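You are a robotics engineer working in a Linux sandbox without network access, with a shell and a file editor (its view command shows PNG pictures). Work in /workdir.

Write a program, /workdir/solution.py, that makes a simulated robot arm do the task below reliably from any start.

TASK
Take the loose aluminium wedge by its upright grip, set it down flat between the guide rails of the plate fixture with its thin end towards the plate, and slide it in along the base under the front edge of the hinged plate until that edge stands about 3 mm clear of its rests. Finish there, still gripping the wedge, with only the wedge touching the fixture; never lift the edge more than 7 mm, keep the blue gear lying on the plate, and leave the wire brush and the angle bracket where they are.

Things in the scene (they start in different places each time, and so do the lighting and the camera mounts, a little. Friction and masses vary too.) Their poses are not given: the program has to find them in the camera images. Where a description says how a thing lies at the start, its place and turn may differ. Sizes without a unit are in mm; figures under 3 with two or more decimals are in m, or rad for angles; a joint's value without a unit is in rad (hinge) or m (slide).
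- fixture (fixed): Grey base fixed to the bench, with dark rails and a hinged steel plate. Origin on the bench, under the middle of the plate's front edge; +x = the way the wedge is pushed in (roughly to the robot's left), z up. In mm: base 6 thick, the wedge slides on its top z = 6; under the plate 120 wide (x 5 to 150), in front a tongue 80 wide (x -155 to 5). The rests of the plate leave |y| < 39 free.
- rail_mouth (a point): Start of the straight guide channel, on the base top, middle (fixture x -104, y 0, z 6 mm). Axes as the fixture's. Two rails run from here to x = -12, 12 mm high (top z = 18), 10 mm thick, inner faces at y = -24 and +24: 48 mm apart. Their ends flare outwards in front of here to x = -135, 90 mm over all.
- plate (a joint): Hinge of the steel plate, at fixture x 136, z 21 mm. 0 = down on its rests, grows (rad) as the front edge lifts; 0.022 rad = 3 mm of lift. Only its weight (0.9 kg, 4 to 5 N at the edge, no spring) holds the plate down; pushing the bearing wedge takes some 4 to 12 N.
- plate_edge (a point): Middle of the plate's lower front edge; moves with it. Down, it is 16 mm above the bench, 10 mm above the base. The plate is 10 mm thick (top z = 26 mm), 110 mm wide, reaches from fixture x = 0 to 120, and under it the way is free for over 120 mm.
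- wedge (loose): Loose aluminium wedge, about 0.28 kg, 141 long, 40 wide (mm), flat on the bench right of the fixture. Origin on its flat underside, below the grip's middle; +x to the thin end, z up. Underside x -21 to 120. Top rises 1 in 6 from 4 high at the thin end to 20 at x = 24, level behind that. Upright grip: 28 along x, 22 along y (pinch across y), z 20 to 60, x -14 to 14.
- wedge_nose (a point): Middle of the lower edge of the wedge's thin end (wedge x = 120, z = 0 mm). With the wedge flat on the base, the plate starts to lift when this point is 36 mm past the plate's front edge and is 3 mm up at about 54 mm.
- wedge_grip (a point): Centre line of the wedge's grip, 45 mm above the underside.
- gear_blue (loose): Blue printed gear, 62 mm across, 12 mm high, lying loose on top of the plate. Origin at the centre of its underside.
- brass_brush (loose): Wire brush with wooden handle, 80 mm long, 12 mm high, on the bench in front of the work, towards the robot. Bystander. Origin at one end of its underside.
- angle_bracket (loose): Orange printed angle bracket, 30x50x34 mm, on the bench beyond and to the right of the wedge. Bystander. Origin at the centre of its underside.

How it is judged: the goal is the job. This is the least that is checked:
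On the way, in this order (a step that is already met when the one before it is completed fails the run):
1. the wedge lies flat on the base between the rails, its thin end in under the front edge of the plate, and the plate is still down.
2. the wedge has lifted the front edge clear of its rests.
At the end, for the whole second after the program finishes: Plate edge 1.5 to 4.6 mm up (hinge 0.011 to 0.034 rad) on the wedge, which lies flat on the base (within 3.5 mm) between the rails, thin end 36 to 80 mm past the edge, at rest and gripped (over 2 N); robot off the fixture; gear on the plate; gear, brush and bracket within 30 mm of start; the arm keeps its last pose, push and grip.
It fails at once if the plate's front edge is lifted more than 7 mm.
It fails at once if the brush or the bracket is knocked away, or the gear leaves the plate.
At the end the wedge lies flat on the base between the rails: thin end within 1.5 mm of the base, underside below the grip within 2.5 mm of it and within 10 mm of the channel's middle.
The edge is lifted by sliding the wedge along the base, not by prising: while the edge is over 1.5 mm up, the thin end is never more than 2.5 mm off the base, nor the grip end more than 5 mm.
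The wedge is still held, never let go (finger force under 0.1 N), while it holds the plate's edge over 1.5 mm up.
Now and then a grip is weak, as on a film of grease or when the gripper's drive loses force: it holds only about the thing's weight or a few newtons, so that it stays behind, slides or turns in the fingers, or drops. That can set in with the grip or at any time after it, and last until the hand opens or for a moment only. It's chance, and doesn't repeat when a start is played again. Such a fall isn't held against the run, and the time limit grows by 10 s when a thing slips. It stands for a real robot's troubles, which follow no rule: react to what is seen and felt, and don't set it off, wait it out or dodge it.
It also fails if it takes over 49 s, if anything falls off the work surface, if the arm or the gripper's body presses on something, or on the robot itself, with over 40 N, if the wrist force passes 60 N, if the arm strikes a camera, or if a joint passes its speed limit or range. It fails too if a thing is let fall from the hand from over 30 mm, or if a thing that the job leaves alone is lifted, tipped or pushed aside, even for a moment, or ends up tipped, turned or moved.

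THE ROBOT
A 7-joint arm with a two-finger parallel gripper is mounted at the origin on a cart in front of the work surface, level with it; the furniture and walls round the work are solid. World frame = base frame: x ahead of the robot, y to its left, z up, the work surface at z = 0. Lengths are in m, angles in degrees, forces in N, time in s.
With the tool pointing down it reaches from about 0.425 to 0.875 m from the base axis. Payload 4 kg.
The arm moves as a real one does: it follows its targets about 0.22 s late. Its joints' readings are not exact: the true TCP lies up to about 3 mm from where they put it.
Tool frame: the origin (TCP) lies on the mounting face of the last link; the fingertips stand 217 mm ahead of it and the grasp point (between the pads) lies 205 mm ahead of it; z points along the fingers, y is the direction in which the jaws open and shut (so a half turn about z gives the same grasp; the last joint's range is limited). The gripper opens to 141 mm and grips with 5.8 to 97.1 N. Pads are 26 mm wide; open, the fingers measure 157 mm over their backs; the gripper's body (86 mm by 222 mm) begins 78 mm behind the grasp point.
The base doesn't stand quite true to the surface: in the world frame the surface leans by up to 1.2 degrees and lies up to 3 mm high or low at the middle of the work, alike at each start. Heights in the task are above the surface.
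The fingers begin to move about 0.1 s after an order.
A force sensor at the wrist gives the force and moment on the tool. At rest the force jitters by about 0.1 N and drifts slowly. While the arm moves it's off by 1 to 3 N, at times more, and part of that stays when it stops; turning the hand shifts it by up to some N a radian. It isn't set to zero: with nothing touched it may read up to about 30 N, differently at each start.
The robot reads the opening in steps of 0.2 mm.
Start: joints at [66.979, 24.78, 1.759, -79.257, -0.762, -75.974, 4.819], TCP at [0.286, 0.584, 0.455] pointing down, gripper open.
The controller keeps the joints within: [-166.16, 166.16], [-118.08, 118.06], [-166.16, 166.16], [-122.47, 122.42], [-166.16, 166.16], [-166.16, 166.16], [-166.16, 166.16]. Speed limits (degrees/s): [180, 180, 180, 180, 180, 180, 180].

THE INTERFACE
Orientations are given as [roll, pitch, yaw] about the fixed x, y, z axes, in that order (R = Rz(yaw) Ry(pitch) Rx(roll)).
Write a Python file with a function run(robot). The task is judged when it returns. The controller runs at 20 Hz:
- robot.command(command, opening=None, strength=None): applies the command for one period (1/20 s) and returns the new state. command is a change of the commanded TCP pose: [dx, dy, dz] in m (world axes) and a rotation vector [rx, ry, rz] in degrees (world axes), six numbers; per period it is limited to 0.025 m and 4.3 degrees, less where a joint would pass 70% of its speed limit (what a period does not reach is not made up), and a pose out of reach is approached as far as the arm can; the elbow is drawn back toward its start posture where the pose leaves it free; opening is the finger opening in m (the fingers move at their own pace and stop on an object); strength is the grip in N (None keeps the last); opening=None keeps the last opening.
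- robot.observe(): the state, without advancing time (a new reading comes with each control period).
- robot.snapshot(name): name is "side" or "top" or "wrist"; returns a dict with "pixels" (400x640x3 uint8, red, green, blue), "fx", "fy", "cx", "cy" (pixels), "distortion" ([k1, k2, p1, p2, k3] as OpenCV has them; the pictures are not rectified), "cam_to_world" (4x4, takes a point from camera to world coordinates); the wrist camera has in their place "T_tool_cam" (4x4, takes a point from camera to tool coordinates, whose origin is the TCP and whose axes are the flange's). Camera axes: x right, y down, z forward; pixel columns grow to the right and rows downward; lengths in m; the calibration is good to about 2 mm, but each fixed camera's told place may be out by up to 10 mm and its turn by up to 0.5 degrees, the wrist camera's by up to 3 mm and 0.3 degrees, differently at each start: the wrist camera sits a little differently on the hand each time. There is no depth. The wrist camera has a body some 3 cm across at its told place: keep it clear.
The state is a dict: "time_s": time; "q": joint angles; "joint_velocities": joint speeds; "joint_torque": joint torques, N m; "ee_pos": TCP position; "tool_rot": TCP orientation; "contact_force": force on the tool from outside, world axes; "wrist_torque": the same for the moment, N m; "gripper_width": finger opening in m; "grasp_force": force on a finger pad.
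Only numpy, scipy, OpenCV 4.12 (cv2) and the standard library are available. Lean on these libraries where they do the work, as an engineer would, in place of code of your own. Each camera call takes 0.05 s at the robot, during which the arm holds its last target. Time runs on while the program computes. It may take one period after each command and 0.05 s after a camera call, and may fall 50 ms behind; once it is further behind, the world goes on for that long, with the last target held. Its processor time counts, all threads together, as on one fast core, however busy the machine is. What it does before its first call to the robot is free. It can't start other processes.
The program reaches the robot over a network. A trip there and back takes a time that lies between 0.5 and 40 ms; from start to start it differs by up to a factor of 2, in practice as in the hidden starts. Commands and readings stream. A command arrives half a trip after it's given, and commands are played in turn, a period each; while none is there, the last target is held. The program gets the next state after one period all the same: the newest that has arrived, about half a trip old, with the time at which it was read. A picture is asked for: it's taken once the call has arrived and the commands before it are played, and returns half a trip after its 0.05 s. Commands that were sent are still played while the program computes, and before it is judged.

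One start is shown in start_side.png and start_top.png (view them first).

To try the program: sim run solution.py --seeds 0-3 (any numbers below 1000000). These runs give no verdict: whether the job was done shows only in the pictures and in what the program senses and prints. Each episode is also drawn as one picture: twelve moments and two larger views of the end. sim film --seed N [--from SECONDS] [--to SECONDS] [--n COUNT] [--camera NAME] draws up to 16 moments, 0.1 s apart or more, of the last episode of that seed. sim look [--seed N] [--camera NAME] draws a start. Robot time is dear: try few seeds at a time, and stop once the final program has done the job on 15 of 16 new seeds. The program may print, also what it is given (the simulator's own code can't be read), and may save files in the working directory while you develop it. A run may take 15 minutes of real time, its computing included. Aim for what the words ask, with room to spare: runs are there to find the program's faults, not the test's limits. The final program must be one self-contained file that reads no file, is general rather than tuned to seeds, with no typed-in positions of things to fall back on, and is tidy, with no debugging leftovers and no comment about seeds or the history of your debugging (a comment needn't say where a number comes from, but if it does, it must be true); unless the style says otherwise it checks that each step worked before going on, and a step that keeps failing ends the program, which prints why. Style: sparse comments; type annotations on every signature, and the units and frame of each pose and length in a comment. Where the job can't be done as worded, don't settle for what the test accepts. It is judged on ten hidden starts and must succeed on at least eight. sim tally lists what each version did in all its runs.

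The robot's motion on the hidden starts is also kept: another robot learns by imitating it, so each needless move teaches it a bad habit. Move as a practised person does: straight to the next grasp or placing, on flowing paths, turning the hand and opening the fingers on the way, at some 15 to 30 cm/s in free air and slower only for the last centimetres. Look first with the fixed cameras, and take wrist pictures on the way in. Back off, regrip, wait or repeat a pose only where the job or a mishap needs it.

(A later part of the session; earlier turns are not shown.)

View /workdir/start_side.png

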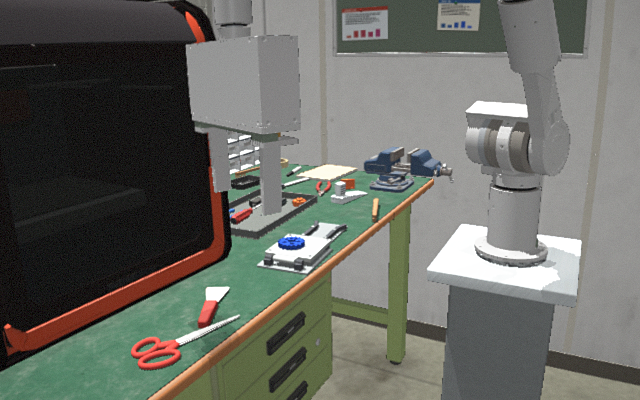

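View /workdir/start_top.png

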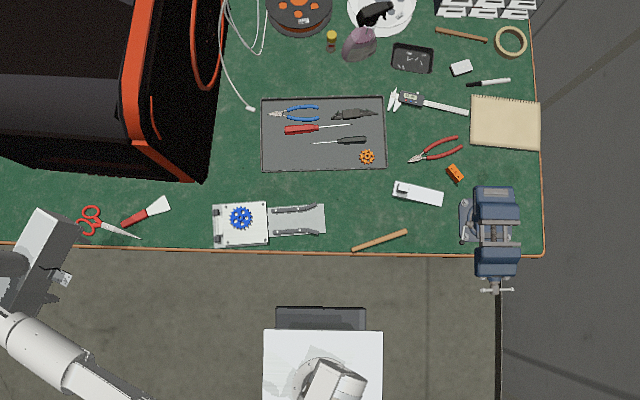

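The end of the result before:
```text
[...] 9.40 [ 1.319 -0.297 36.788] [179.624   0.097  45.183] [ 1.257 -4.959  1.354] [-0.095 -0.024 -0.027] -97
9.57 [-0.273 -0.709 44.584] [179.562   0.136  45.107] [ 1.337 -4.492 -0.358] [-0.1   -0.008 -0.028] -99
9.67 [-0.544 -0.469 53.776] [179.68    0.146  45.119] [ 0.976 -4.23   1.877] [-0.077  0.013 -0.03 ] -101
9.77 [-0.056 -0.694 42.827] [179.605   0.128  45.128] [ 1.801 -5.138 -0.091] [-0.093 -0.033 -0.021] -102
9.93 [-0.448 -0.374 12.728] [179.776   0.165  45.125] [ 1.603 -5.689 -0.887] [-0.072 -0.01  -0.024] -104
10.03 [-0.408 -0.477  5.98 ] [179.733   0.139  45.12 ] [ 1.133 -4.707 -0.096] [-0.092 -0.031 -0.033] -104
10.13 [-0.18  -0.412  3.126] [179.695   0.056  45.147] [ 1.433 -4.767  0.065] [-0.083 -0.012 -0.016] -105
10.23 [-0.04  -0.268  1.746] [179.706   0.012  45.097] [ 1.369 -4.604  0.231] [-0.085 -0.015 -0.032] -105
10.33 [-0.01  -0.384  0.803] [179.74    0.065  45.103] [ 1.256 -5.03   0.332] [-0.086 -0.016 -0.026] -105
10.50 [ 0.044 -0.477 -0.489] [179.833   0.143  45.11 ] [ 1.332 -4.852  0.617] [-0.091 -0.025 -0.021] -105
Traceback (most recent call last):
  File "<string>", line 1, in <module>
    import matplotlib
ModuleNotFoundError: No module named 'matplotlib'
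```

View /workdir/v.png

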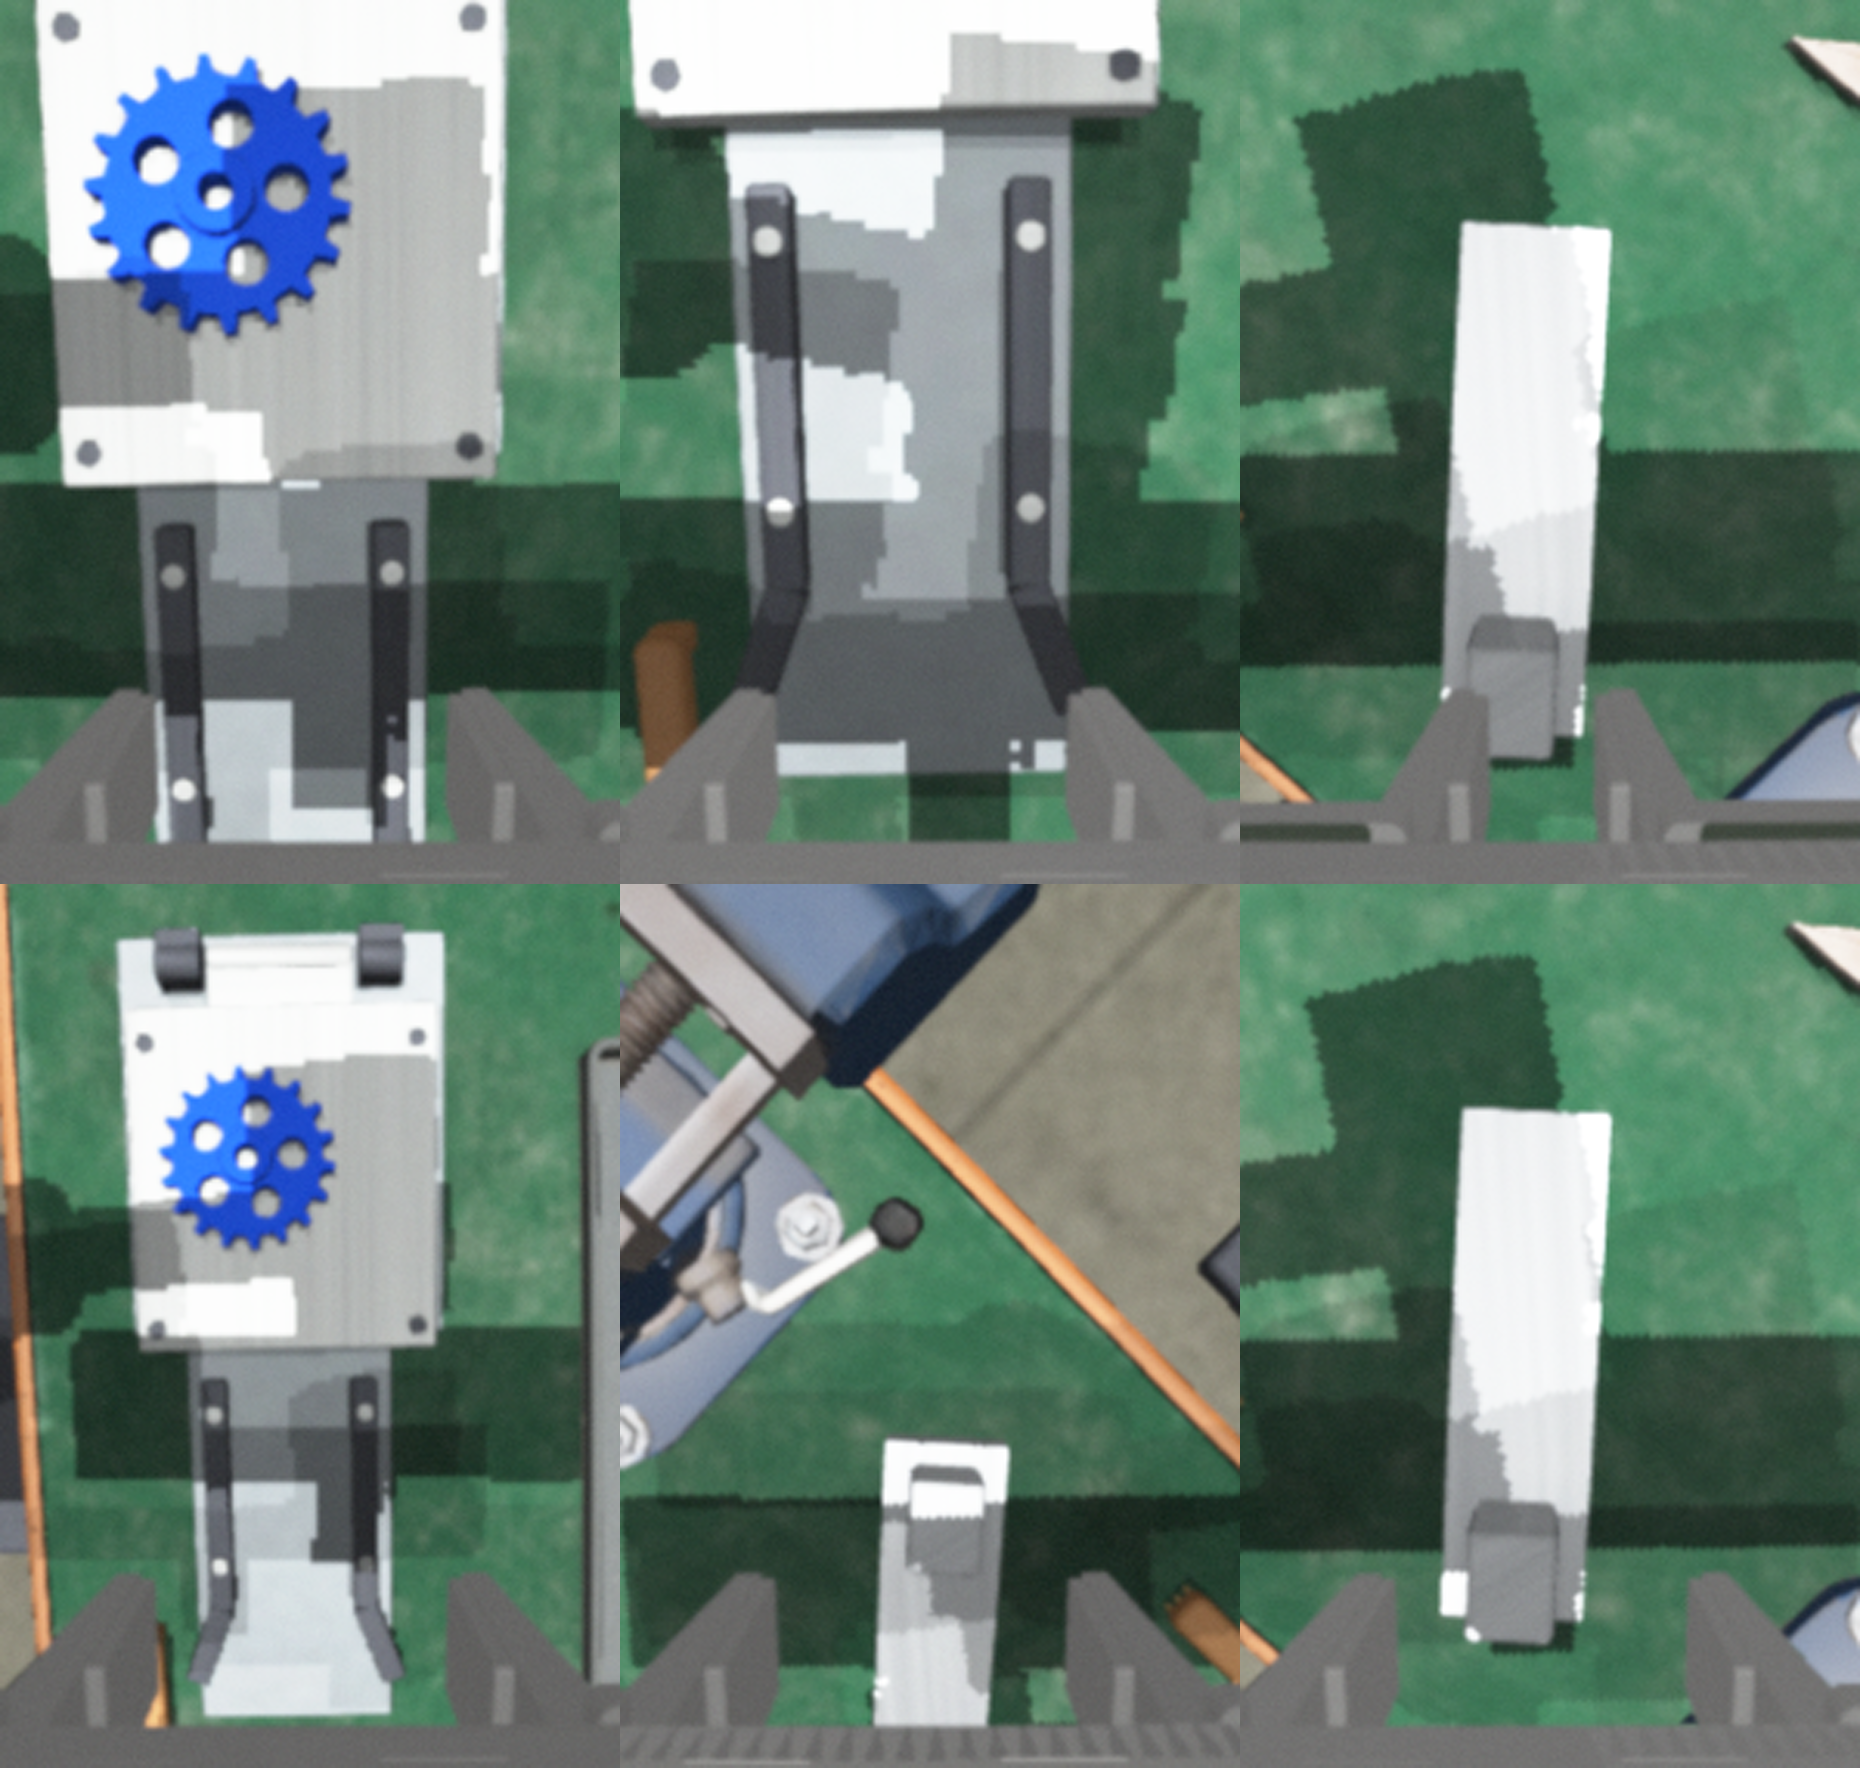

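```bash
cd /workdir; python3 -c "
import cv2,numpy as np,pickle
from scipy.spatial.transform import Rotation as Rot
log,shots,f,w=pickle.load(open('d/probe1.pkl','rb'))
np.set_printoptions(precision=3,suppress=True,linewidth=200)
print(shots[0]['s']); print(shots[1]['s'])
for p,y,s in log[:12]+log[190:225:2]+log[225::5]: print('%.2f'%s['time_s'],(s['ee_pos']-p)*1e3,(Rot.from_euler('xyz',s['tool_rot'],degrees=True)*Rot.from_euler('xyz',[np.pi,0,y]).inv()).as_rotvec(degrees=True),s['contact_force'],s['wrist_torque'],s['q'].round(0),'%.4f'%s['gripper_width'])
"
```

```text
{'time_s': 0.0583, 'q': array([ 66.797,  24.781,   1.962, -79.262,  -0.569, -75.832,   4.882]), 'joint_velocities': array([-0.16 , -0.054, -0.037,  0.056, -0.023,  0.026,  0.019]), 'joint_torque': array([  0.09 , -44.588,  -2.091,  18.768,  -1.135,  -0.11 ,   0.025]), 'ee_pos': array([0.286, 0.584, 0.455]), 'tool_rot': array([-179.719,   -0.116,   63.833]), 'contact_force': array([ 1.06 , -4.35 ,  0.504]), 'wrist_torque': array([-0.081, -0.005, -0.014]), 'grasp_force': 0.0, 'gripper_width': 0.140598}
{'time_s': 0.1167, 'q': array([ 66.789,  24.781,   1.958, -79.26 ,  -0.572, -75.832,   4.881]), 'joint_velocities': array([-0.014,  0.   ,  0.054,  0.054,  0.043, -0.022,  0.034]), 'joint_torque': array([  0.085, -44.605,  -2.09 ,  18.735,  -1.127,  -0.093,   0.015]), 'ee_pos': array([0.286, 0.584, 0.455]), 'tool_rot': array([-179.723,   -0.118,   63.823]), 'contact_force': array([ 1.457, -4.464,  0.465]), 'wrist_torque': array([-0.1  , -0.023, -0.   ]), 'grasp_force': 0.0, 'gripper_width': 0.140598}
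0.17 [-0.223  0.541  0.097] [ 0.231  0.2   -0.016] [ 1.018 -4.331  0.459] [-0.069  0.009 -0.01 ] [ 67.  25.   2. -79.  -1. -76.   5.] 0.1406
0.22 [-0.627  1.927  0.199] [ 0.231  0.197 -0.085] [ 1.19  -4.24   0.411] [-0.091 -0.022  0.   ] [ 67.  25.   2. -79.  -1. -76.   5.] 0.1406
0.27 [-1.341  4.242  0.352] [ 0.224  0.181 -0.185] [ 0.931 -4.256  0.501] [-0.077  0.011  0.   ] [ 67.  25.   2. -79.  -1. -76.   5.] 0.1382
0.32 [-2.241  7.332  0.698] [ 0.203  0.114 -0.319] [ 1.05  -4.386  0.182] [-0.075  0.025 -0.002] [ 67.  25.   2. -79.  -1. -76.   5.] 0.1327
0.37 [-3.056 10.857  1.753] [ 0.226  0.002 -0.443] [ 1.019 -4.064  0.035] [-0.065 -0.003  0.003] [ 67.  25.   2. -79.  -1. -76.   5.] 0.1264
0.42 [-4.06  14.347  2.882] [ 0.217 -0.105 -0.556] [ 1.581 -3.86   0.68 ] [-0.028 -0.033 -0.009] [ 67.  25.   2. -79.  -1. -76.   5.] 0.1194
0.47 [-5.487 17.541  3.244] [ 0.102 -0.128 -0.664] [ 0.697 -3.789  0.762] [-0.024  0.     0.001] [ 67.  24.   2. -80.  -1. -76.   4.] 0.1123
0.52 [-7.042 20.782  3.165] [ 0.001 -0.14  -0.758] [ 1.118 -3.883  0.653] [-0.041  0.012  0.007] [ 67.  24.   2. -80.  -1. -76.   4.] 0.1053
0.57 [-8.613 24.108  3.097] [-0.056 -0.178 -0.837] [ 1.261 -4.187  0.539] [-0.032  0.005 -0.002] [ 67.  24.   1. -81.  -1. -76.   4.] 0.0981
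0.62 [-10.189  27.37    3.055] [-0.111 -0.221 -0.899] [ 0.969 -3.771 -0.202] [-0.046  0.008  0.005] [ 66.  24.   1. -81.  -1. -75.   3.] 0.0911
0.73 [-10.113  22.972   2.538] [-0.219 -0.3   -0.479] [-0.021 -4.551  0.182] [-0.101  0.025 -0.005] [ 66.  23.   1. -83.  -1. -75.   1.] 0.0745
0.78 [-11.041  26.483   2.844] [-0.322 -0.252 -0.736] [ 0.6  -5.09  0.27] [-0.103  0.009  0.002] [ 66.  22.   1. -83.  -1. -75.   1.] 0.0675
10.60 [ 0.096 -0.538 -1.029] [-0.212  0.036  0.11 ] [ 1.365 -4.906  0.569] [-0.073 -0.013 -0.028] [ -17.   23.  -13. -105.    6.  -53.  -78.] 0.0523
10.70 [ 0.094 -0.498 -1.278] [-0.206  0.064  0.115] [ 1.247 -4.76   0.473] [-0.086 -0.026 -0.026] [ -17.   23.  -13. -105.    6.  -53.  -78.] 0.0388
10.80 [ 0.035 -0.54  -0.795] [-0.23   0.01   0.114] [ 1.129 -4.95   0.571] [-0.082 -0.015 -0.027] [ -18.   23.  -13. -105.    6.  -53.  -78.] 0.0256
10.90 [-0.002 -0.518 -0.315] [-0.249 -0.043  0.118] [ 1.397 -4.808  0.656] [-0.078 -0.015 -0.024] [ -18.   23.  -13. -105.    6.  -53.  -78.] 0.0226
11.00 [-0.042 -0.49   0.047] [-0.261 -0.082  0.12 ] [ 1.636 -4.595  0.445] [-0.072 -0.022 -0.045] [ -18.   22.  -12. -105.    6.  -53.  -78.] 0.0221
11.10 [-0.087 -0.494  0.234] [-0.267 -0.101  0.116] [ 1.444 -4.708  0.428] [-0.084 -0.023 -0.031] [ -18.   22.  -12. -105.    5.  -53.  -78.] 0.0219
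11.20 [-0.09  -0.491  0.333] [-0.272 -0.113  0.117] [ 1.379 -4.814  0.568] [-0.091 -0.02  -0.026] [ -18.   22.  -12. -105.    5.  -53.  -78.] 0.0219
11.30 [-0.103 -0.477  0.373] [-0.271 -0.119  0.115] [ 1.403 -4.834  0.472] [-0.085 -0.029 -0.025] [ -19.   22.  -11. -105.    5.  -53.  -78.] 0.0219
11.40 [-0.112 -0.488  0.407] [-0.275 -0.121  0.117] [ 1.506 -4.837  0.468] [-0.082 -0.026 -0.032] [ -19.   22.  -11. -105.    5.  -53.  -77.] 0.0219
11.57 [-0.122 -0.497  0.29 ] [-0.275 -0.117  0.521] [ 1.514 -4.989  0.4  ] [-0.076 -0.016 -0.043] [ -19.   22.  -11. -106.    5.  -53.  -77.] 0.0219
11.67 [-0.118 -0.485 -0.005] [-0.276 -0.114  1.597] [ 1.516 -4.943  0.424] [-0.074 -0.029 -0.023] [ -19.   22.  -11. -106.    5.  -53.  -77.] 0.0298
11.77 [-0.083 -0.498 -0.403] [-0.287 -0.122  2.987] [ 1.461 -5.287  0.238] [-0.083 -0.032 -0.028] [ -19.   22.  -11. -106.    5.  -53.  -76.] 0.0431
11.87 [-0.117 -0.519 -1.014] [-0.297 -0.129  4.473] [ 0.975 -4.914  0.378] [-0.081 -0.016 -0.024] [ -19.   22.  -11. -106.    5.  -53.  -75.] 0.0563
11.97 [ 0.085 -0.121 -1.872] [-0.311 -0.12   6.044] [ 2.003 -4.475  0.302] [-0.055 -0.041 -0.033] [ -19.   22.  -11. -106.    5.  -53.  -74.] 0.0596
12.07 [-0.486  0.023 -2.613] [-0.335 -0.03   7.546] [ 1.378 -5.324  0.221] [-0.111 -0.028 -0.028] [ -19.   22.  -11. -106.    5.  -53.  -71.] 0.0600
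12.17 [-1.295  0.302 -3.256] [-0.283  0.062  8.874] [ 1.168 -4.871  0.111] [-0.072 -0.001 -0.042] [ -19.   22.  -11. -106.    5.  -53.  -68.] 0.0600
12.27 [-1.437  0.344 -3.168] [-0.302  0.041 10.111] [ 1.598 -5.239  0.404] [-0.099 -0.028 -0.037] [ -18.   22.  -12. -105.    5.  -53.  -65.] 0.0600
12.37 [-1.525  0.38  -2.845] [-0.328  0.002 11.26 ] [ 1.229 -5.053  0.287] [-0.091 -0.029 -0.039] [ -18.   22.  -12. -105.    5.  -53.  -61.] 0.0600
12.42 [-1.588  0.378 -2.631] [-0.343 -0.02  11.795] [ 1.624 -5.552  0.18 ] [-0.094 -0.026 -0.052] [ -18.   22.  -13. -105.    6.  -53.  -59.] 0.0600
12.67 [-1.745  0.393 -2.299] [-0.366 -0.048 14.013] [ 1.146 -5.262 -0.146] [-0.112 -0.033 -0.065] [ -16.   22.  -15. -104.    7.  -54.  -46.] 0.0600
12.92 [-1.765  0.382 -2.799] [-0.317  0.029 15.522] [ 0.344 -5.565  0.739] [-0.118 -0.015 -0.077] [ -14.   22.  -17. -104.    8.  -55.  -31.] 0.0600
13.17 [-1.799  0.377 -3.134] [-0.236  0.1   16.281] [ 0.454 -6.278  0.475] [-0.12  -0.016 -0.096] [ -12.   23.  -20. -103.    9.  -56.  -14.] 0.0600
13.42 [-1.797  0.364 -3.323] [-0.138  0.149 16.322] [ 0.16  -6.987  0.15 ] [-0.144 -0.013 -0.087] [ -10.   23.  -22. -102.   10.  -57.    3.] 0.0600
13.67 [-1.818  0.341 -3.285] [-0.028  0.166 15.967] [-0.443 -7.412 -0.37 ] [-0.147  0.025 -0.087] [  -9.   24.  -25. -101.   11.  -57.   21.] 0.0600
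13.92 [-1.837  0.317 -3.123] [ 0.077  0.158 15.   ] [-0.298 -6.928 -0.217] [-0.152  0.022 -0.079] [  -7.   24.  -27. -101.   13.  -58.   38.] 0.0600
14.17 [-1.832  0.308 -2.742] [ 0.162  0.124 13.412] [-1.132 -6.53   0.882] [-0.159  0.035 -0.061] [  -6.   24.  -29. -100.   14.  -59.   54.] 0.0600
14.42 [-1.862  0.298 -2.174] [ 0.23   0.08  11.197] [-1.182 -5.856  0.099] [-0.159  0.044 -0.048] [  -5.   25.  -30. -100.   14.  -60.   68.] 0.0600
14.67 [-1.774  0.273 -1.719] [0.275 0.078 8.363] [-1.53  -5.678  0.179] [-0.147  0.047 -0.024] [ -4.  25. -31. -99.  14. -60.  80.] 0.0600
14.92 [-1.802  0.056 -2.441] [0.351 0.204 4.727] [-1.461 -5.497  1.136] [-0.163  0.065 -0.024] [ -4.  25. -31. -99.  14. -60.  89.] 0.0600
15.17 [-1.002 -0.195 -1.022] [0.293 0.172 1.091] [-1.449 -5.16   0.117] [-0.122  0.059 -0.019] [ -5.  24. -30. -99.  14. -61.  94.] 0.0600
15.42 [ 0.532 -0.706  1.015] [0.221 0.03  0.221] [-1.574 -5.403  0.44 ] [-0.142  0.059 -0.016] [ -7.  24. -28. -99.  13. -60.  96.] 0.0600
15.72 [ 0.059 -0.635  0.589] [0.255 0.081 1.129] [-1.578 -5.657  0.393] [-0.144  0.074 -0.016] [  -8.   23.  -26. -100.   11.  -60.   97.] 0.0600
15.97 [-0.081 -0.549  0.452] [0.281 0.075 8.39 ] [-2.045 -5.314  0.597] [-0.13   0.069 -0.005] [  -9.   22.  -25. -100.   11.  -60.  100.] 0.0600
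16.23 [-0.266 -0.017  0.939] [ 0.26  -0.035 14.569] [-1.787 -5.475 -0.296] [-0.137  0.063  0.011] [  -9.   22.  -25. -100.   11.  -60.  111.] 0.0600
16.48 [-2.019  0.343  0.876] [ 0.325 -0.149 16.359] [-1.395 -5.132  0.74 ] [-0.106  0.092  0.03 ] [  -7.   23.  -27. -100.   12.  -60.  127.] 0.0600
16.73 [-1.886  0.23   0.794] [ 0.251 -0.282 13.716] [-0.739 -4.032  0.694] [-0.106  0.059  0.033] [ -6.  23. -28. -99.  13. -60. 144.] 0.0600
16.98 [-1.938  0.185  0.753] [ 0.244 -0.329  7.316] [-1.217 -3.938  0.106] [-0.083  0.067  0.035] [ -5.  24. -30. -99.  14. -60. 157.] 0.0600
17.23 [-1.683  0.108  0.646] [ 0.298 -0.272  1.129] [-0.866 -3.811  0.751] [-0.081  0.07   0.044] [ -3.  25. -33. -99.  16. -61. 163.] 0.0600
17.48 [-0.574 -0.326  0.478] [ 0.239 -0.219  0.208] [-0.995 -4.218  0.314] [-0.084  0.06   0.047] [ -3.  26. -34. -98.  16. -61. 163.] 0.0600
```

```bash
cd /workdir; cat > vis.py <<'E'
"""Slide the wedge under the hinged plate until the plate's front edge is 3 mm up.

Lengths are in m, angles in rad, forces in N, unless a comment says otherwise.
A pose is a 4x4 matrix that takes points from a thing's own frame to the frame named with it.
"""
from dataclasses import dataclass
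from itertools import combinations, product
from typing import Any, Callable, Sequence

import cv2
import numpy as np
from scipy.spatial import ConvexHull
from scipy.spatial.transform import Rotation

cv2.setNumThreads(1)

Array = np.ndarray
MM = 1e-3
DEG = np.pi / 180


def pose(xyz: Sequence[float] = (0, 0, 0), rotvec: Sequence[float] = (0, 0, 0)) -> Array:
    out = np.eye(4)
    out[:3, :3] = Rotation.from_rotvec(rotvec).as_matrix()
    out[:3, 3] = xyz
    return out


def inv(frame: Array) -> Array:
    return np.linalg.inv(frame)


def carry_points(frame: Array, points: Array) -> Array:
    return points @ frame[:3, :3].T + frame[:3, 3]


def turn_of(frame: Array) -> Array:
    return Rotation.from_matrix(frame[:3, :3]).as_rotvec()


def heading(frame: Array) -> float:
    return float(np.arctan2(frame[1, 0], frame[0, 0]))


def blend(a: Array, b: Array, share: float) -> Array:
    step = inv(a) @ b
    return a @ pose(share * step[:3, 3], share * turn_of(step))


# ---------------------------------------------------------------- shapes

class Solid:
    """A convex part: corners in mm in its owner's frame, and how bright its top and sides look."""

    def __init__(self, corners: Sequence[Sequence[float]], top: float, side: float) -> None:
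        self.corners = np.array(corners, float) * MM
        self.planes = np.unique(ConvexHull(self.corners).equations.round(7) + 0.0, axis=0)
        self.on_plane = np.abs(self.corners @ self.planes[:, :3].T + self.planes[:, 3]) < 1e-5
        self.shades = np.where(self.planes[:, 2] > 0.7, top, side)
        self.edges = np.array([(i, j) for i, j in combinations(range(len(corners)), 2)
                               if (self.on_plane[i] & self.on_plane[j]).sum() > 1])


BENCH_SHADE = 0.3
# Fixture frame, mm.
BASE = [Solid(list(product((-155, 5), (-40, 40), (0, 6))), 0.75, 0.55),
        Solid(list(product((5, 150), (-60, 60), (0, 6))), 0.75, 0.55)]
RAILS = [Solid([(x, side * y, z) for x, y in outline for z in (6, 18)], 0.1, 0.1)
         for side in (-1, 1)
         for outline in (((-104, 24), (-101, 34), (-12, 34), (-12, 24)),
                         ((-104, 24), (-101, 34), (-131.6, 45), (-135, 35.6)))]
PLATE = Solid(list(product((0, 120), (-55, 55), (16, 26))), 1.0, 0.65)
FIXTURE = BASE + RAILS + [PLATE]
# Wedge frame, mm.
BLADE = Solid([(x, y, z) for x, z in ((-21, 0), (120, 0), (120, 4), (24, 20), (-21, 20))
               for y in (-20, 20)], 1.0, 0.65)
GRIP = Solid(list(product((-14, 14), (-11, 11), (20, 60))), 1.0, 0.65)
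WEDGE = [BLADE, GRIP]
FAR_TO_NEAR = BASE + RAILS + [BLADE, PLATE, GRIP]


def hand_outlines(opening: float) -> list[Array]:
    """Convex hulls, in the tool frame, of what the hand hides from the wrist camera."""
    gap = opening / 2 / MM - 1
    hulls = [list(product((-10, 20), (-111, 111), (100, 127)))]
    for side in (-1, 1):
        hulls.append([(x, side * (gap + y), z) for x in (-15, 15)
                      for y, z in ((0, 218), (11, 218), (0, 140), (21, 140))])
        hulls.append(list(product((-10, 18), (side * gap, side * 111), (127, 142))))
    return [np.array(hull) * MM for hull in hulls]


# ---------------------------------------------------------------- vision

@dataclass
class View:
    pixels: Array
    lens: dict[str, Any]
    camera: Array  # camera pose, world
    tool: Array  # tool pose, world, when the picture was taken
    hidden: list[Array]  # hulls of the hand, world

    def project(self, points: Array) -> Array:
        """World points to pixels."""
        local = (points - self.camera[:3, 3]) @ self.camera[:3, :3]
        ray = local[..., :2] / np.maximum(local[..., 2:], 0.01)
        spread = np.minimum((ray ** 2).sum(-1, keepdims=True), 2.0)
        ray = ray * (1 + self.lens["distortion"][0] * spread)
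        return ray * (self.lens["fx"], self.lens["fy"]) + (self.lens["cx"], self.lens["cy"])

    def sample(self, where: Array) -> Array:
        return cv2.remap(self.pixels, where.astype(np.float32), None, cv2.INTER_LINEAR,
                         borderMode=cv2.BORDER_REPLICATE)


def greenness(rgb: Array) -> Array:
    """1 on the bench mat, 0 on metal, in light and in shadow."""
    red, green, blue = np.moveaxis(rgb, -1, 0)
    return np.clip(((green - (red + blue) / 2) / (green + 10) - 0.06) / 0.16, 0, 1)


@dataclass
class Outline:
    points: Array  # on the thing's visible edges, in its own frame
    pixels: Array
    normals: Array  # in the picture, towards the darker side
    on_bench: Array  # +1 / -1: the bench lies on the darker / brighter side; 0: on neither
    crosswise: Array  # the edge runs across the thing


def outline(view: View, thing: list[Solid], scene: dict[Solid, Array]) -> Outline:
    """The edges of the thing that should show; scene gives each solid's world pose."""
    height, width = view.pixels.shape[:2]
    layer = np.zeros((height, width), np.uint8)
    shade = np.full((height, width), BENCH_SHADE, np.float32)

    def paint(image: Array, pixels: Array, value: float) -> None:
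        cv2.fillConvexPoly(image, cv2.convexHull(np.round(pixels * 8).astype(np.int32)), value, shift=3)

    parts = []
    for index, solid in enumerate(FAR_TO_NEAR, 1):
        if solid not in scene:
            continue
        corners = view.project(carry_points(scene[solid], solid.corners))
        eye = carry_points(inv(scene[solid]), view.camera[:3, 3])
        facing = solid.planes[:, :3] @ eye + solid.planes[:, 3] > 0
        paint(layer, corners, index)
        for face in np.flatnonzero(facing):
            paint(shade, corners[solid.on_plane[:, face]], float(solid.shades[face]))
        for i, j in solid.edges if solid in thing else ():
            count = int(np.linalg.norm(corners[j] - corners[i]) / 3)
            if count > 1 and (solid.on_plane[i] & solid.on_plane[j] & facing).any():
                run = solid.corners[j] - solid.corners[i]
                spots = solid.corners[i] + np.arange(1, count)[:, None] / count * run
                parts.append(np.c_[spots, np.tile([*run, index], (count - 1, 1))])
    for hull in view.hidden:
        paint(layer, view.project(hull), 255)

    table = np.vstack(parts + [np.zeros((0, 7))])
    points, runs, own = table[:, :3], table[:, 3:6], table[:, 6]
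    frame = scene[thing[0]]
    pixels = view.project(carry_points(frame, points))
    along = view.project(carry_points(frame, points + 0.01 * runs)) - pixels
    normals = along[:, ::-1] * (1, -1) / np.linalg.norm(along, axis=1, keepdims=True)
    flanks = np.round([pixels + 2 * normals, pixels - 2 * normals]).astype(int)
    cols, rows = flanks[..., 0].clip(0, width - 1), flanks[..., 1].clip(0, height - 1)
    layers, contrast = layer[rows, cols], shade[rows[1], cols[1]] - shade[rows[0], cols[0]]
    keep = ((layers.max(0) == own) & (np.abs(contrast) > 0.18)
            & (pixels > 4).all(1) & (pixels < (width - 5, height - 5)).all(1))
    sign = np.sign(contrast)
    on_bench = sign * ((layers[0] == 0) * 1 - (layers[1] == 0))
    crosswise = np.abs(runs[:, 1]) > np.abs(runs[:, 0]) + np.abs(runs[:, 2])
    return Outline(points[keep], pixels[keep], (normals * sign[:, None])[keep], on_bench[keep],
                   crosswise[keep])


def edge_candidates(view: View, edges: Outline, reach: int) -> tuple[Array, Array]:
    """Place (pixels along each normal) and strength (0 to 1) of the edges found within reach."""
    steps = np.arange(-reach - 2, reach + 3)
    rgb = view.sample(edges.pixels[:, None] + steps[:, None] * edges.normals[:, None])
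    light, green = rgb @ np.float32([0.45, 0.2, 0.35]), greenness(rgb)
    drop = light[:, :-2] - light[:, 2:]
    before, peak, after = drop[:, :-2], drop[:, 1:-1], drop[:, 2:]
    place = steps[2:-2] + (0.5 * (after - before) / np.maximum(2 * peak - before - after, 1e-3)).clip(-1, 1)
    strength = (peak >= before) * (peak > after) * ((peak - 3) / (0.2 * light[:, 2:-2] + 5)).clip(0, 1)
    to_bench = (2 * edges.on_bench[:, None] * (green[:, 4:] - green[:, :-4])).clip(0.25, 1)
    return place, strength * np.where(edges.on_bench[:, None] != 0, to_bench, 1)


@dataclass
class Fit:
    pose: Array  # world
    lengthwise: float  # share of the lengthwise edges that were found
    crosswise: float  # the same for the edges across
    count: int  # edge points that should show

    @property
    def support(self) -> float:
        return min(self.lengthwise, self.crosswise)


def fit(view: View, thing: list[Solid], guess: Array, pivot: Sequence[float], doubt: Sequence[float],
        others: dict[Solid, Array]) -> Fit:
    """Fit the thing's edges to the picture, starting from the world pose `guess`.

    doubt: how far off the guess may be, along (mm) and about (degrees) the thing's axes at `pivot`.
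    """
    span = np.array(doubt) * [MM, MM, MM, DEG, DEG, DEG]
    change = np.zeros(6)  # in units of span
    for stage in ("search", "refine", "refine"):
        now = guess @ pose(pivot) @ pose(*(change * span).reshape(2, 3)) @ pose(-np.array(pivot))
        edges = outline(view, thing, others | dict.fromkeys(thing, now))
        count = len(edges.points)
        if count < 12:
            return Fit(guess, 0.0, 0.0, count)
        moves = [np.broadcast_to(axis, (count, 3)) for axis in np.eye(3)]
        moves += [np.cross(axis, edges.points - pivot) for axis in np.eye(3)]
        moved = view.project(carry_points(now, edges.points + 1e-4 * np.array(moves)))
        slopes = ((moved - edges.pixels) * edges.normals).sum(-1).T / 1e-4 * span
        if stage == "search":
            change = search(view, edges, slopes)
            continue
        place, strength = edge_candidates(view, edges, 4)
        step, rows = np.zeros(6), np.arange(count)
        for width in (2.0, 1.4, 1.0, 1.0):
            likely = strength * np.exp(-0.5 * ((place - (slopes @ step)[:, None]) / width) ** 2)
            best = likely.argmax(1)
            weight = likely[rows, best]
            weighted = slopes.T * weight / 4
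            step = np.linalg.solve(weighted @ slopes + np.eye(6), weighted @ place[rows, best] - change)
        change = change + step
    now = guess @ pose(pivot) @ pose(*(change * span).reshape(2, 3)) @ pose(-np.array(pivot))
    shares = [float(weight[group].sum() / max(group.sum(), 4)) for group in (~edges.crosswise, edges.crosswise)]
    return Fit(now, shares[0], shares[1], count)


def search(view: View, edges: Outline, slopes: Array) -> Array:
    """Grid search over the three freedoms that move the outline most."""
    swing = np.abs(slopes).max(0)
    free = np.argsort(swing)[-3:]
    reach = int(min(np.abs(slopes[:, free]).sum(1).max(), 45)) + 3
    strength = edge_candidates(view, edges, reach)[1].astype(np.float32)
    score = cv2.blur(cv2.dilate(strength, np.ones((1, 3), np.uint8)), (3, 1))
    axes = [np.linspace(-1, 1, 2 * int(min(swing[k] / 2 + 1, 9)) + 1) for k in free]
    grid = np.stack(np.meshgrid(*axes), -1).reshape(-1, 3)
    rows = np.arange(0, len(score), len(score) // 150 + 1)
    columns = (grid @ slopes[rows][:, free].T + reach + 0.5).astype(int).clip(0, 2 * reach)
    across = edges.crosswise[rows]
    weights = np.where(across, 0.4 / max(across.sum(), 4), 0.6 / max((~across).sum(), 4))
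    change = np.zeros(6)
    change[free] = grid[np.argmax(score[rows, columns] @ weights - 0.03 * (grid ** 2).sum(1))]
    return change

E
cat > dbg.py <<'E'
import cv2,numpy as np
def draw(M,view,thing,T,others={},crop=None,z=3):
    im=cv2.resize(view.pixels[...,::-1].astype('u1'),None,fx=z,fy=z,interpolation=cv2.INTER_CUBIC)
    e=M.outline(view,thing,others|dict.fromkeys(thing,T))
    for p,c in zip(e.pixels,e.crosswise): cv2.circle(im,tuple(np.round((p+.5)*z-.5).astype(int)),1,(0,0,255) if c else (255,0,255),-1)
    for h in view.hidden: cv2.polylines(im,[cv2.convexHull(((view.project(h)+.5)*z).astype('i4'))],True,(0,255,255))
    if crop: im=im[crop[0]*z:crop[1]*z,crop[2]*z:crop[3]*z]
    return im
def sheet(ims,n,name='v.png'):
    ims=ims+[ims[0]*0]*(-len(ims)%n)
    cv2.imwrite(name,np.vstack([np.hstack(ims[i:i+n]) for i in range(0,len(ims),n)]))
E
cat > t1.py <<'E'
import vis as M,pickle,time
from vis import *
from dbg import *
np.set_printoptions(precision=2,suppress=True,linewidth=200)
log,shots,f,w=pickle.load(open('d/probe1.pkl','rb'))
def tp(s):
    T=np.eye(4);T[:3,:3]=Rotation.from_euler('xyz',s['tool_rot'],degrees=True).as_matrix();T[:3,3]=s['ee_pos'];return T
def V(i,a=1):
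    s=shots[i];T=tp(s['s'])
    if s['name']!='wrist': return View(s['pixels'].astype('f4'),s,s['cam_to_world'],T,[])
    prev=[l[2] for l in log if l[2]['time_s']<=s['t0']+1e-6][-1]
    T=blend(tp(prev),T,a)
    return View(s['pixels'].astype('f4'),s,T@s['T_tool_cam'],T,[carry_points(T,h) for h in hand_outlines(s['s']['gripper_width'])])
F0=pose((f[1],f[2],0),(0,0,f[3]));W0=pose((w[1],w[2],0),(0,0,w[3]))@pose((-.0495,0,0))
ims=[]
def show(i,r,t): print(i,r.pose[:3,3]*1e3,Rotation.from_matrix(r.pose[:3,:3]).as_euler('xyz',degrees=True),'%.2f %.2f'%(r.lengthwise,r.crosswise),r.count,'%.0fms'%(t*1e3))
for i in (0,6,7,8,9,10,11,12):
  for a in ((0,.5,1) if shots[i]['tag']=='mov' else (1,)):
    v=V(i,a);t=time.time();r=fit(v,FIXTURE,F0,(-.04,0,0),(20,20,6 if i else .1,.3,.3,2 if i else 4),{});show(i,r,time.time()-t)
  if i==0:F0=r.pose
  if i in(7,8,9,11):ims.append(draw(M,v,FIXTURE,r.pose,crop=(0,290,215,425)))
for i in (0,1,12,13,14,15,16,17,18,19):
  for a in ((0,.5,1) if shots[i]['tag']=='mov' else (1,)):
    v=V(i,a);t=time.time();r=fit(v,WEDGE,W0,(0.03,0,0),(20,20,6 if i>1 else .1,.3,.3,4),{});show(i,r,time.time()-t)
  if i==0:W0=r.pose
  if i in(17,18):ims.append(draw(M,v,WEDGE,r.pose,crop=(0,290,215,425)))
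sheet(ims,3)
E
OMP_NUM_THREADS=1 python3 t1.py
```

View /workdir/v.png

```text
0 [464.81  71.8   -0.  ] [-0.    0.   90.17] 0.85 0.82 211 11ms
6 [460.6   74.15   2.23] [-0.   -0.08 91.08] 0.79 0.59 284 12ms
6 [461.99  67.9    1.64] [-0.   -0.08 91.25] 0.79 0.59 284 12ms
6 [463.38  61.63   1.07] [ 0.   -0.07 91.43] 0.79 0.59 282 10ms
7 [460.33  72.95   1.28] [-0.06 -0.08 91.45] 0.75 0.58 417 12ms
8 [460.59  72.85   2.29] [-0.02 -0.28 90.97] 0.84 0.70 355 13ms
9 [459.89  73.78   0.63] [-0.15 -0.12 91.32] 0.84 0.91 463 12ms
10 [459.55  74.28   1.37] [-0.01 -0.15 91.46] 0.72 0.72 417 10ms
11 [458.56  74.59   0.29] [-0.02 -0.07 91.71] 0.74 0.56 403 10ms
11 [461.    69.26   0.96] [-0.02 -0.07 90.69] 0.74 0.56 406 9ms
11 [463.41  63.87   1.48] [-0.02 -0.07 89.67] 0.74 0.57 402 10ms
12 [456.55  76.49  -2.79] [ 0.02 -0.04 91.68] 0.85 0.85 277 9ms
12 [462.96  68.07  -2.32] [ 0.03 -0.04 90.11] 0.85 0.87 276 9ms
12 [469.38  59.44  -1.71] [ 0.03 -0.04 88.52] 0.86 0.85 273 9ms
0 [ 443.32 -286.86   -0.01] [-0.03 -0.01 41.69] 0.86 0.84 51 3ms
1 [ 442.19 -281.43   -0.01] [-0.05 -0.02 41.91] 0.43 0.00 41 3ms
12 [ 441.74 -282.13    2.59] [-0.1  -0.02 43.  ] 0.63 0.98 86 5ms
12 [ 438.28 -290.34    2.92] [-0.09 -0.02 41.57] 0.63 0.98 86 5ms
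12 [ 434.76 -298.4     3.21] [-0.09 -0.03 40.08] 0.63 0.98 86 5ms
13 [ 439.21 -285.2     2.06] [-0.03 -0.02 42.02] 0.96 0.90 101 5ms
14 [ 439.18 -284.27    2.72] [-0.03 -0.02 42.09] 0.96 0.91 102 5ms
14 [ 438.69 -284.6    -1.42] [-0.03 -0.01 42.06] 0.97 0.88 104 5ms
14 [ 438.22 -284.92   -5.66] [-0.03  0.02 42.05] 0.98 0.85 104 5ms
15 [ 439.45 -284.28    3.26] [-0.03 -0.03 42.05] 0.94 0.83 129 8ms
15 [ 439.27 -284.11   -3.58] [-0.03 -0.01 42.05] 0.95 0.81 129 9ms
15 [ 439.13 -283.92  -10.46] [-0.03  0.01 42.07] 0.96 0.78 133 9ms
16 [ 439.39 -284.29    0.38] [-0.01 -0.02 42.05] 0.92 0.77 153 6ms
17 [ 439.44 -284.33    1.31] [-0.03 -0.03 42.  ] 0.93 0.75 133 9ms
18 [ 438.24 -282.8     1.59] [-0.02 -0.08 42.1 ] 0.98 0.60 87 5ms
19 [ 439.84 -282.69    0.99] [-0.17 -0.05 42.05] 0.81 0.97 157 6ms
```

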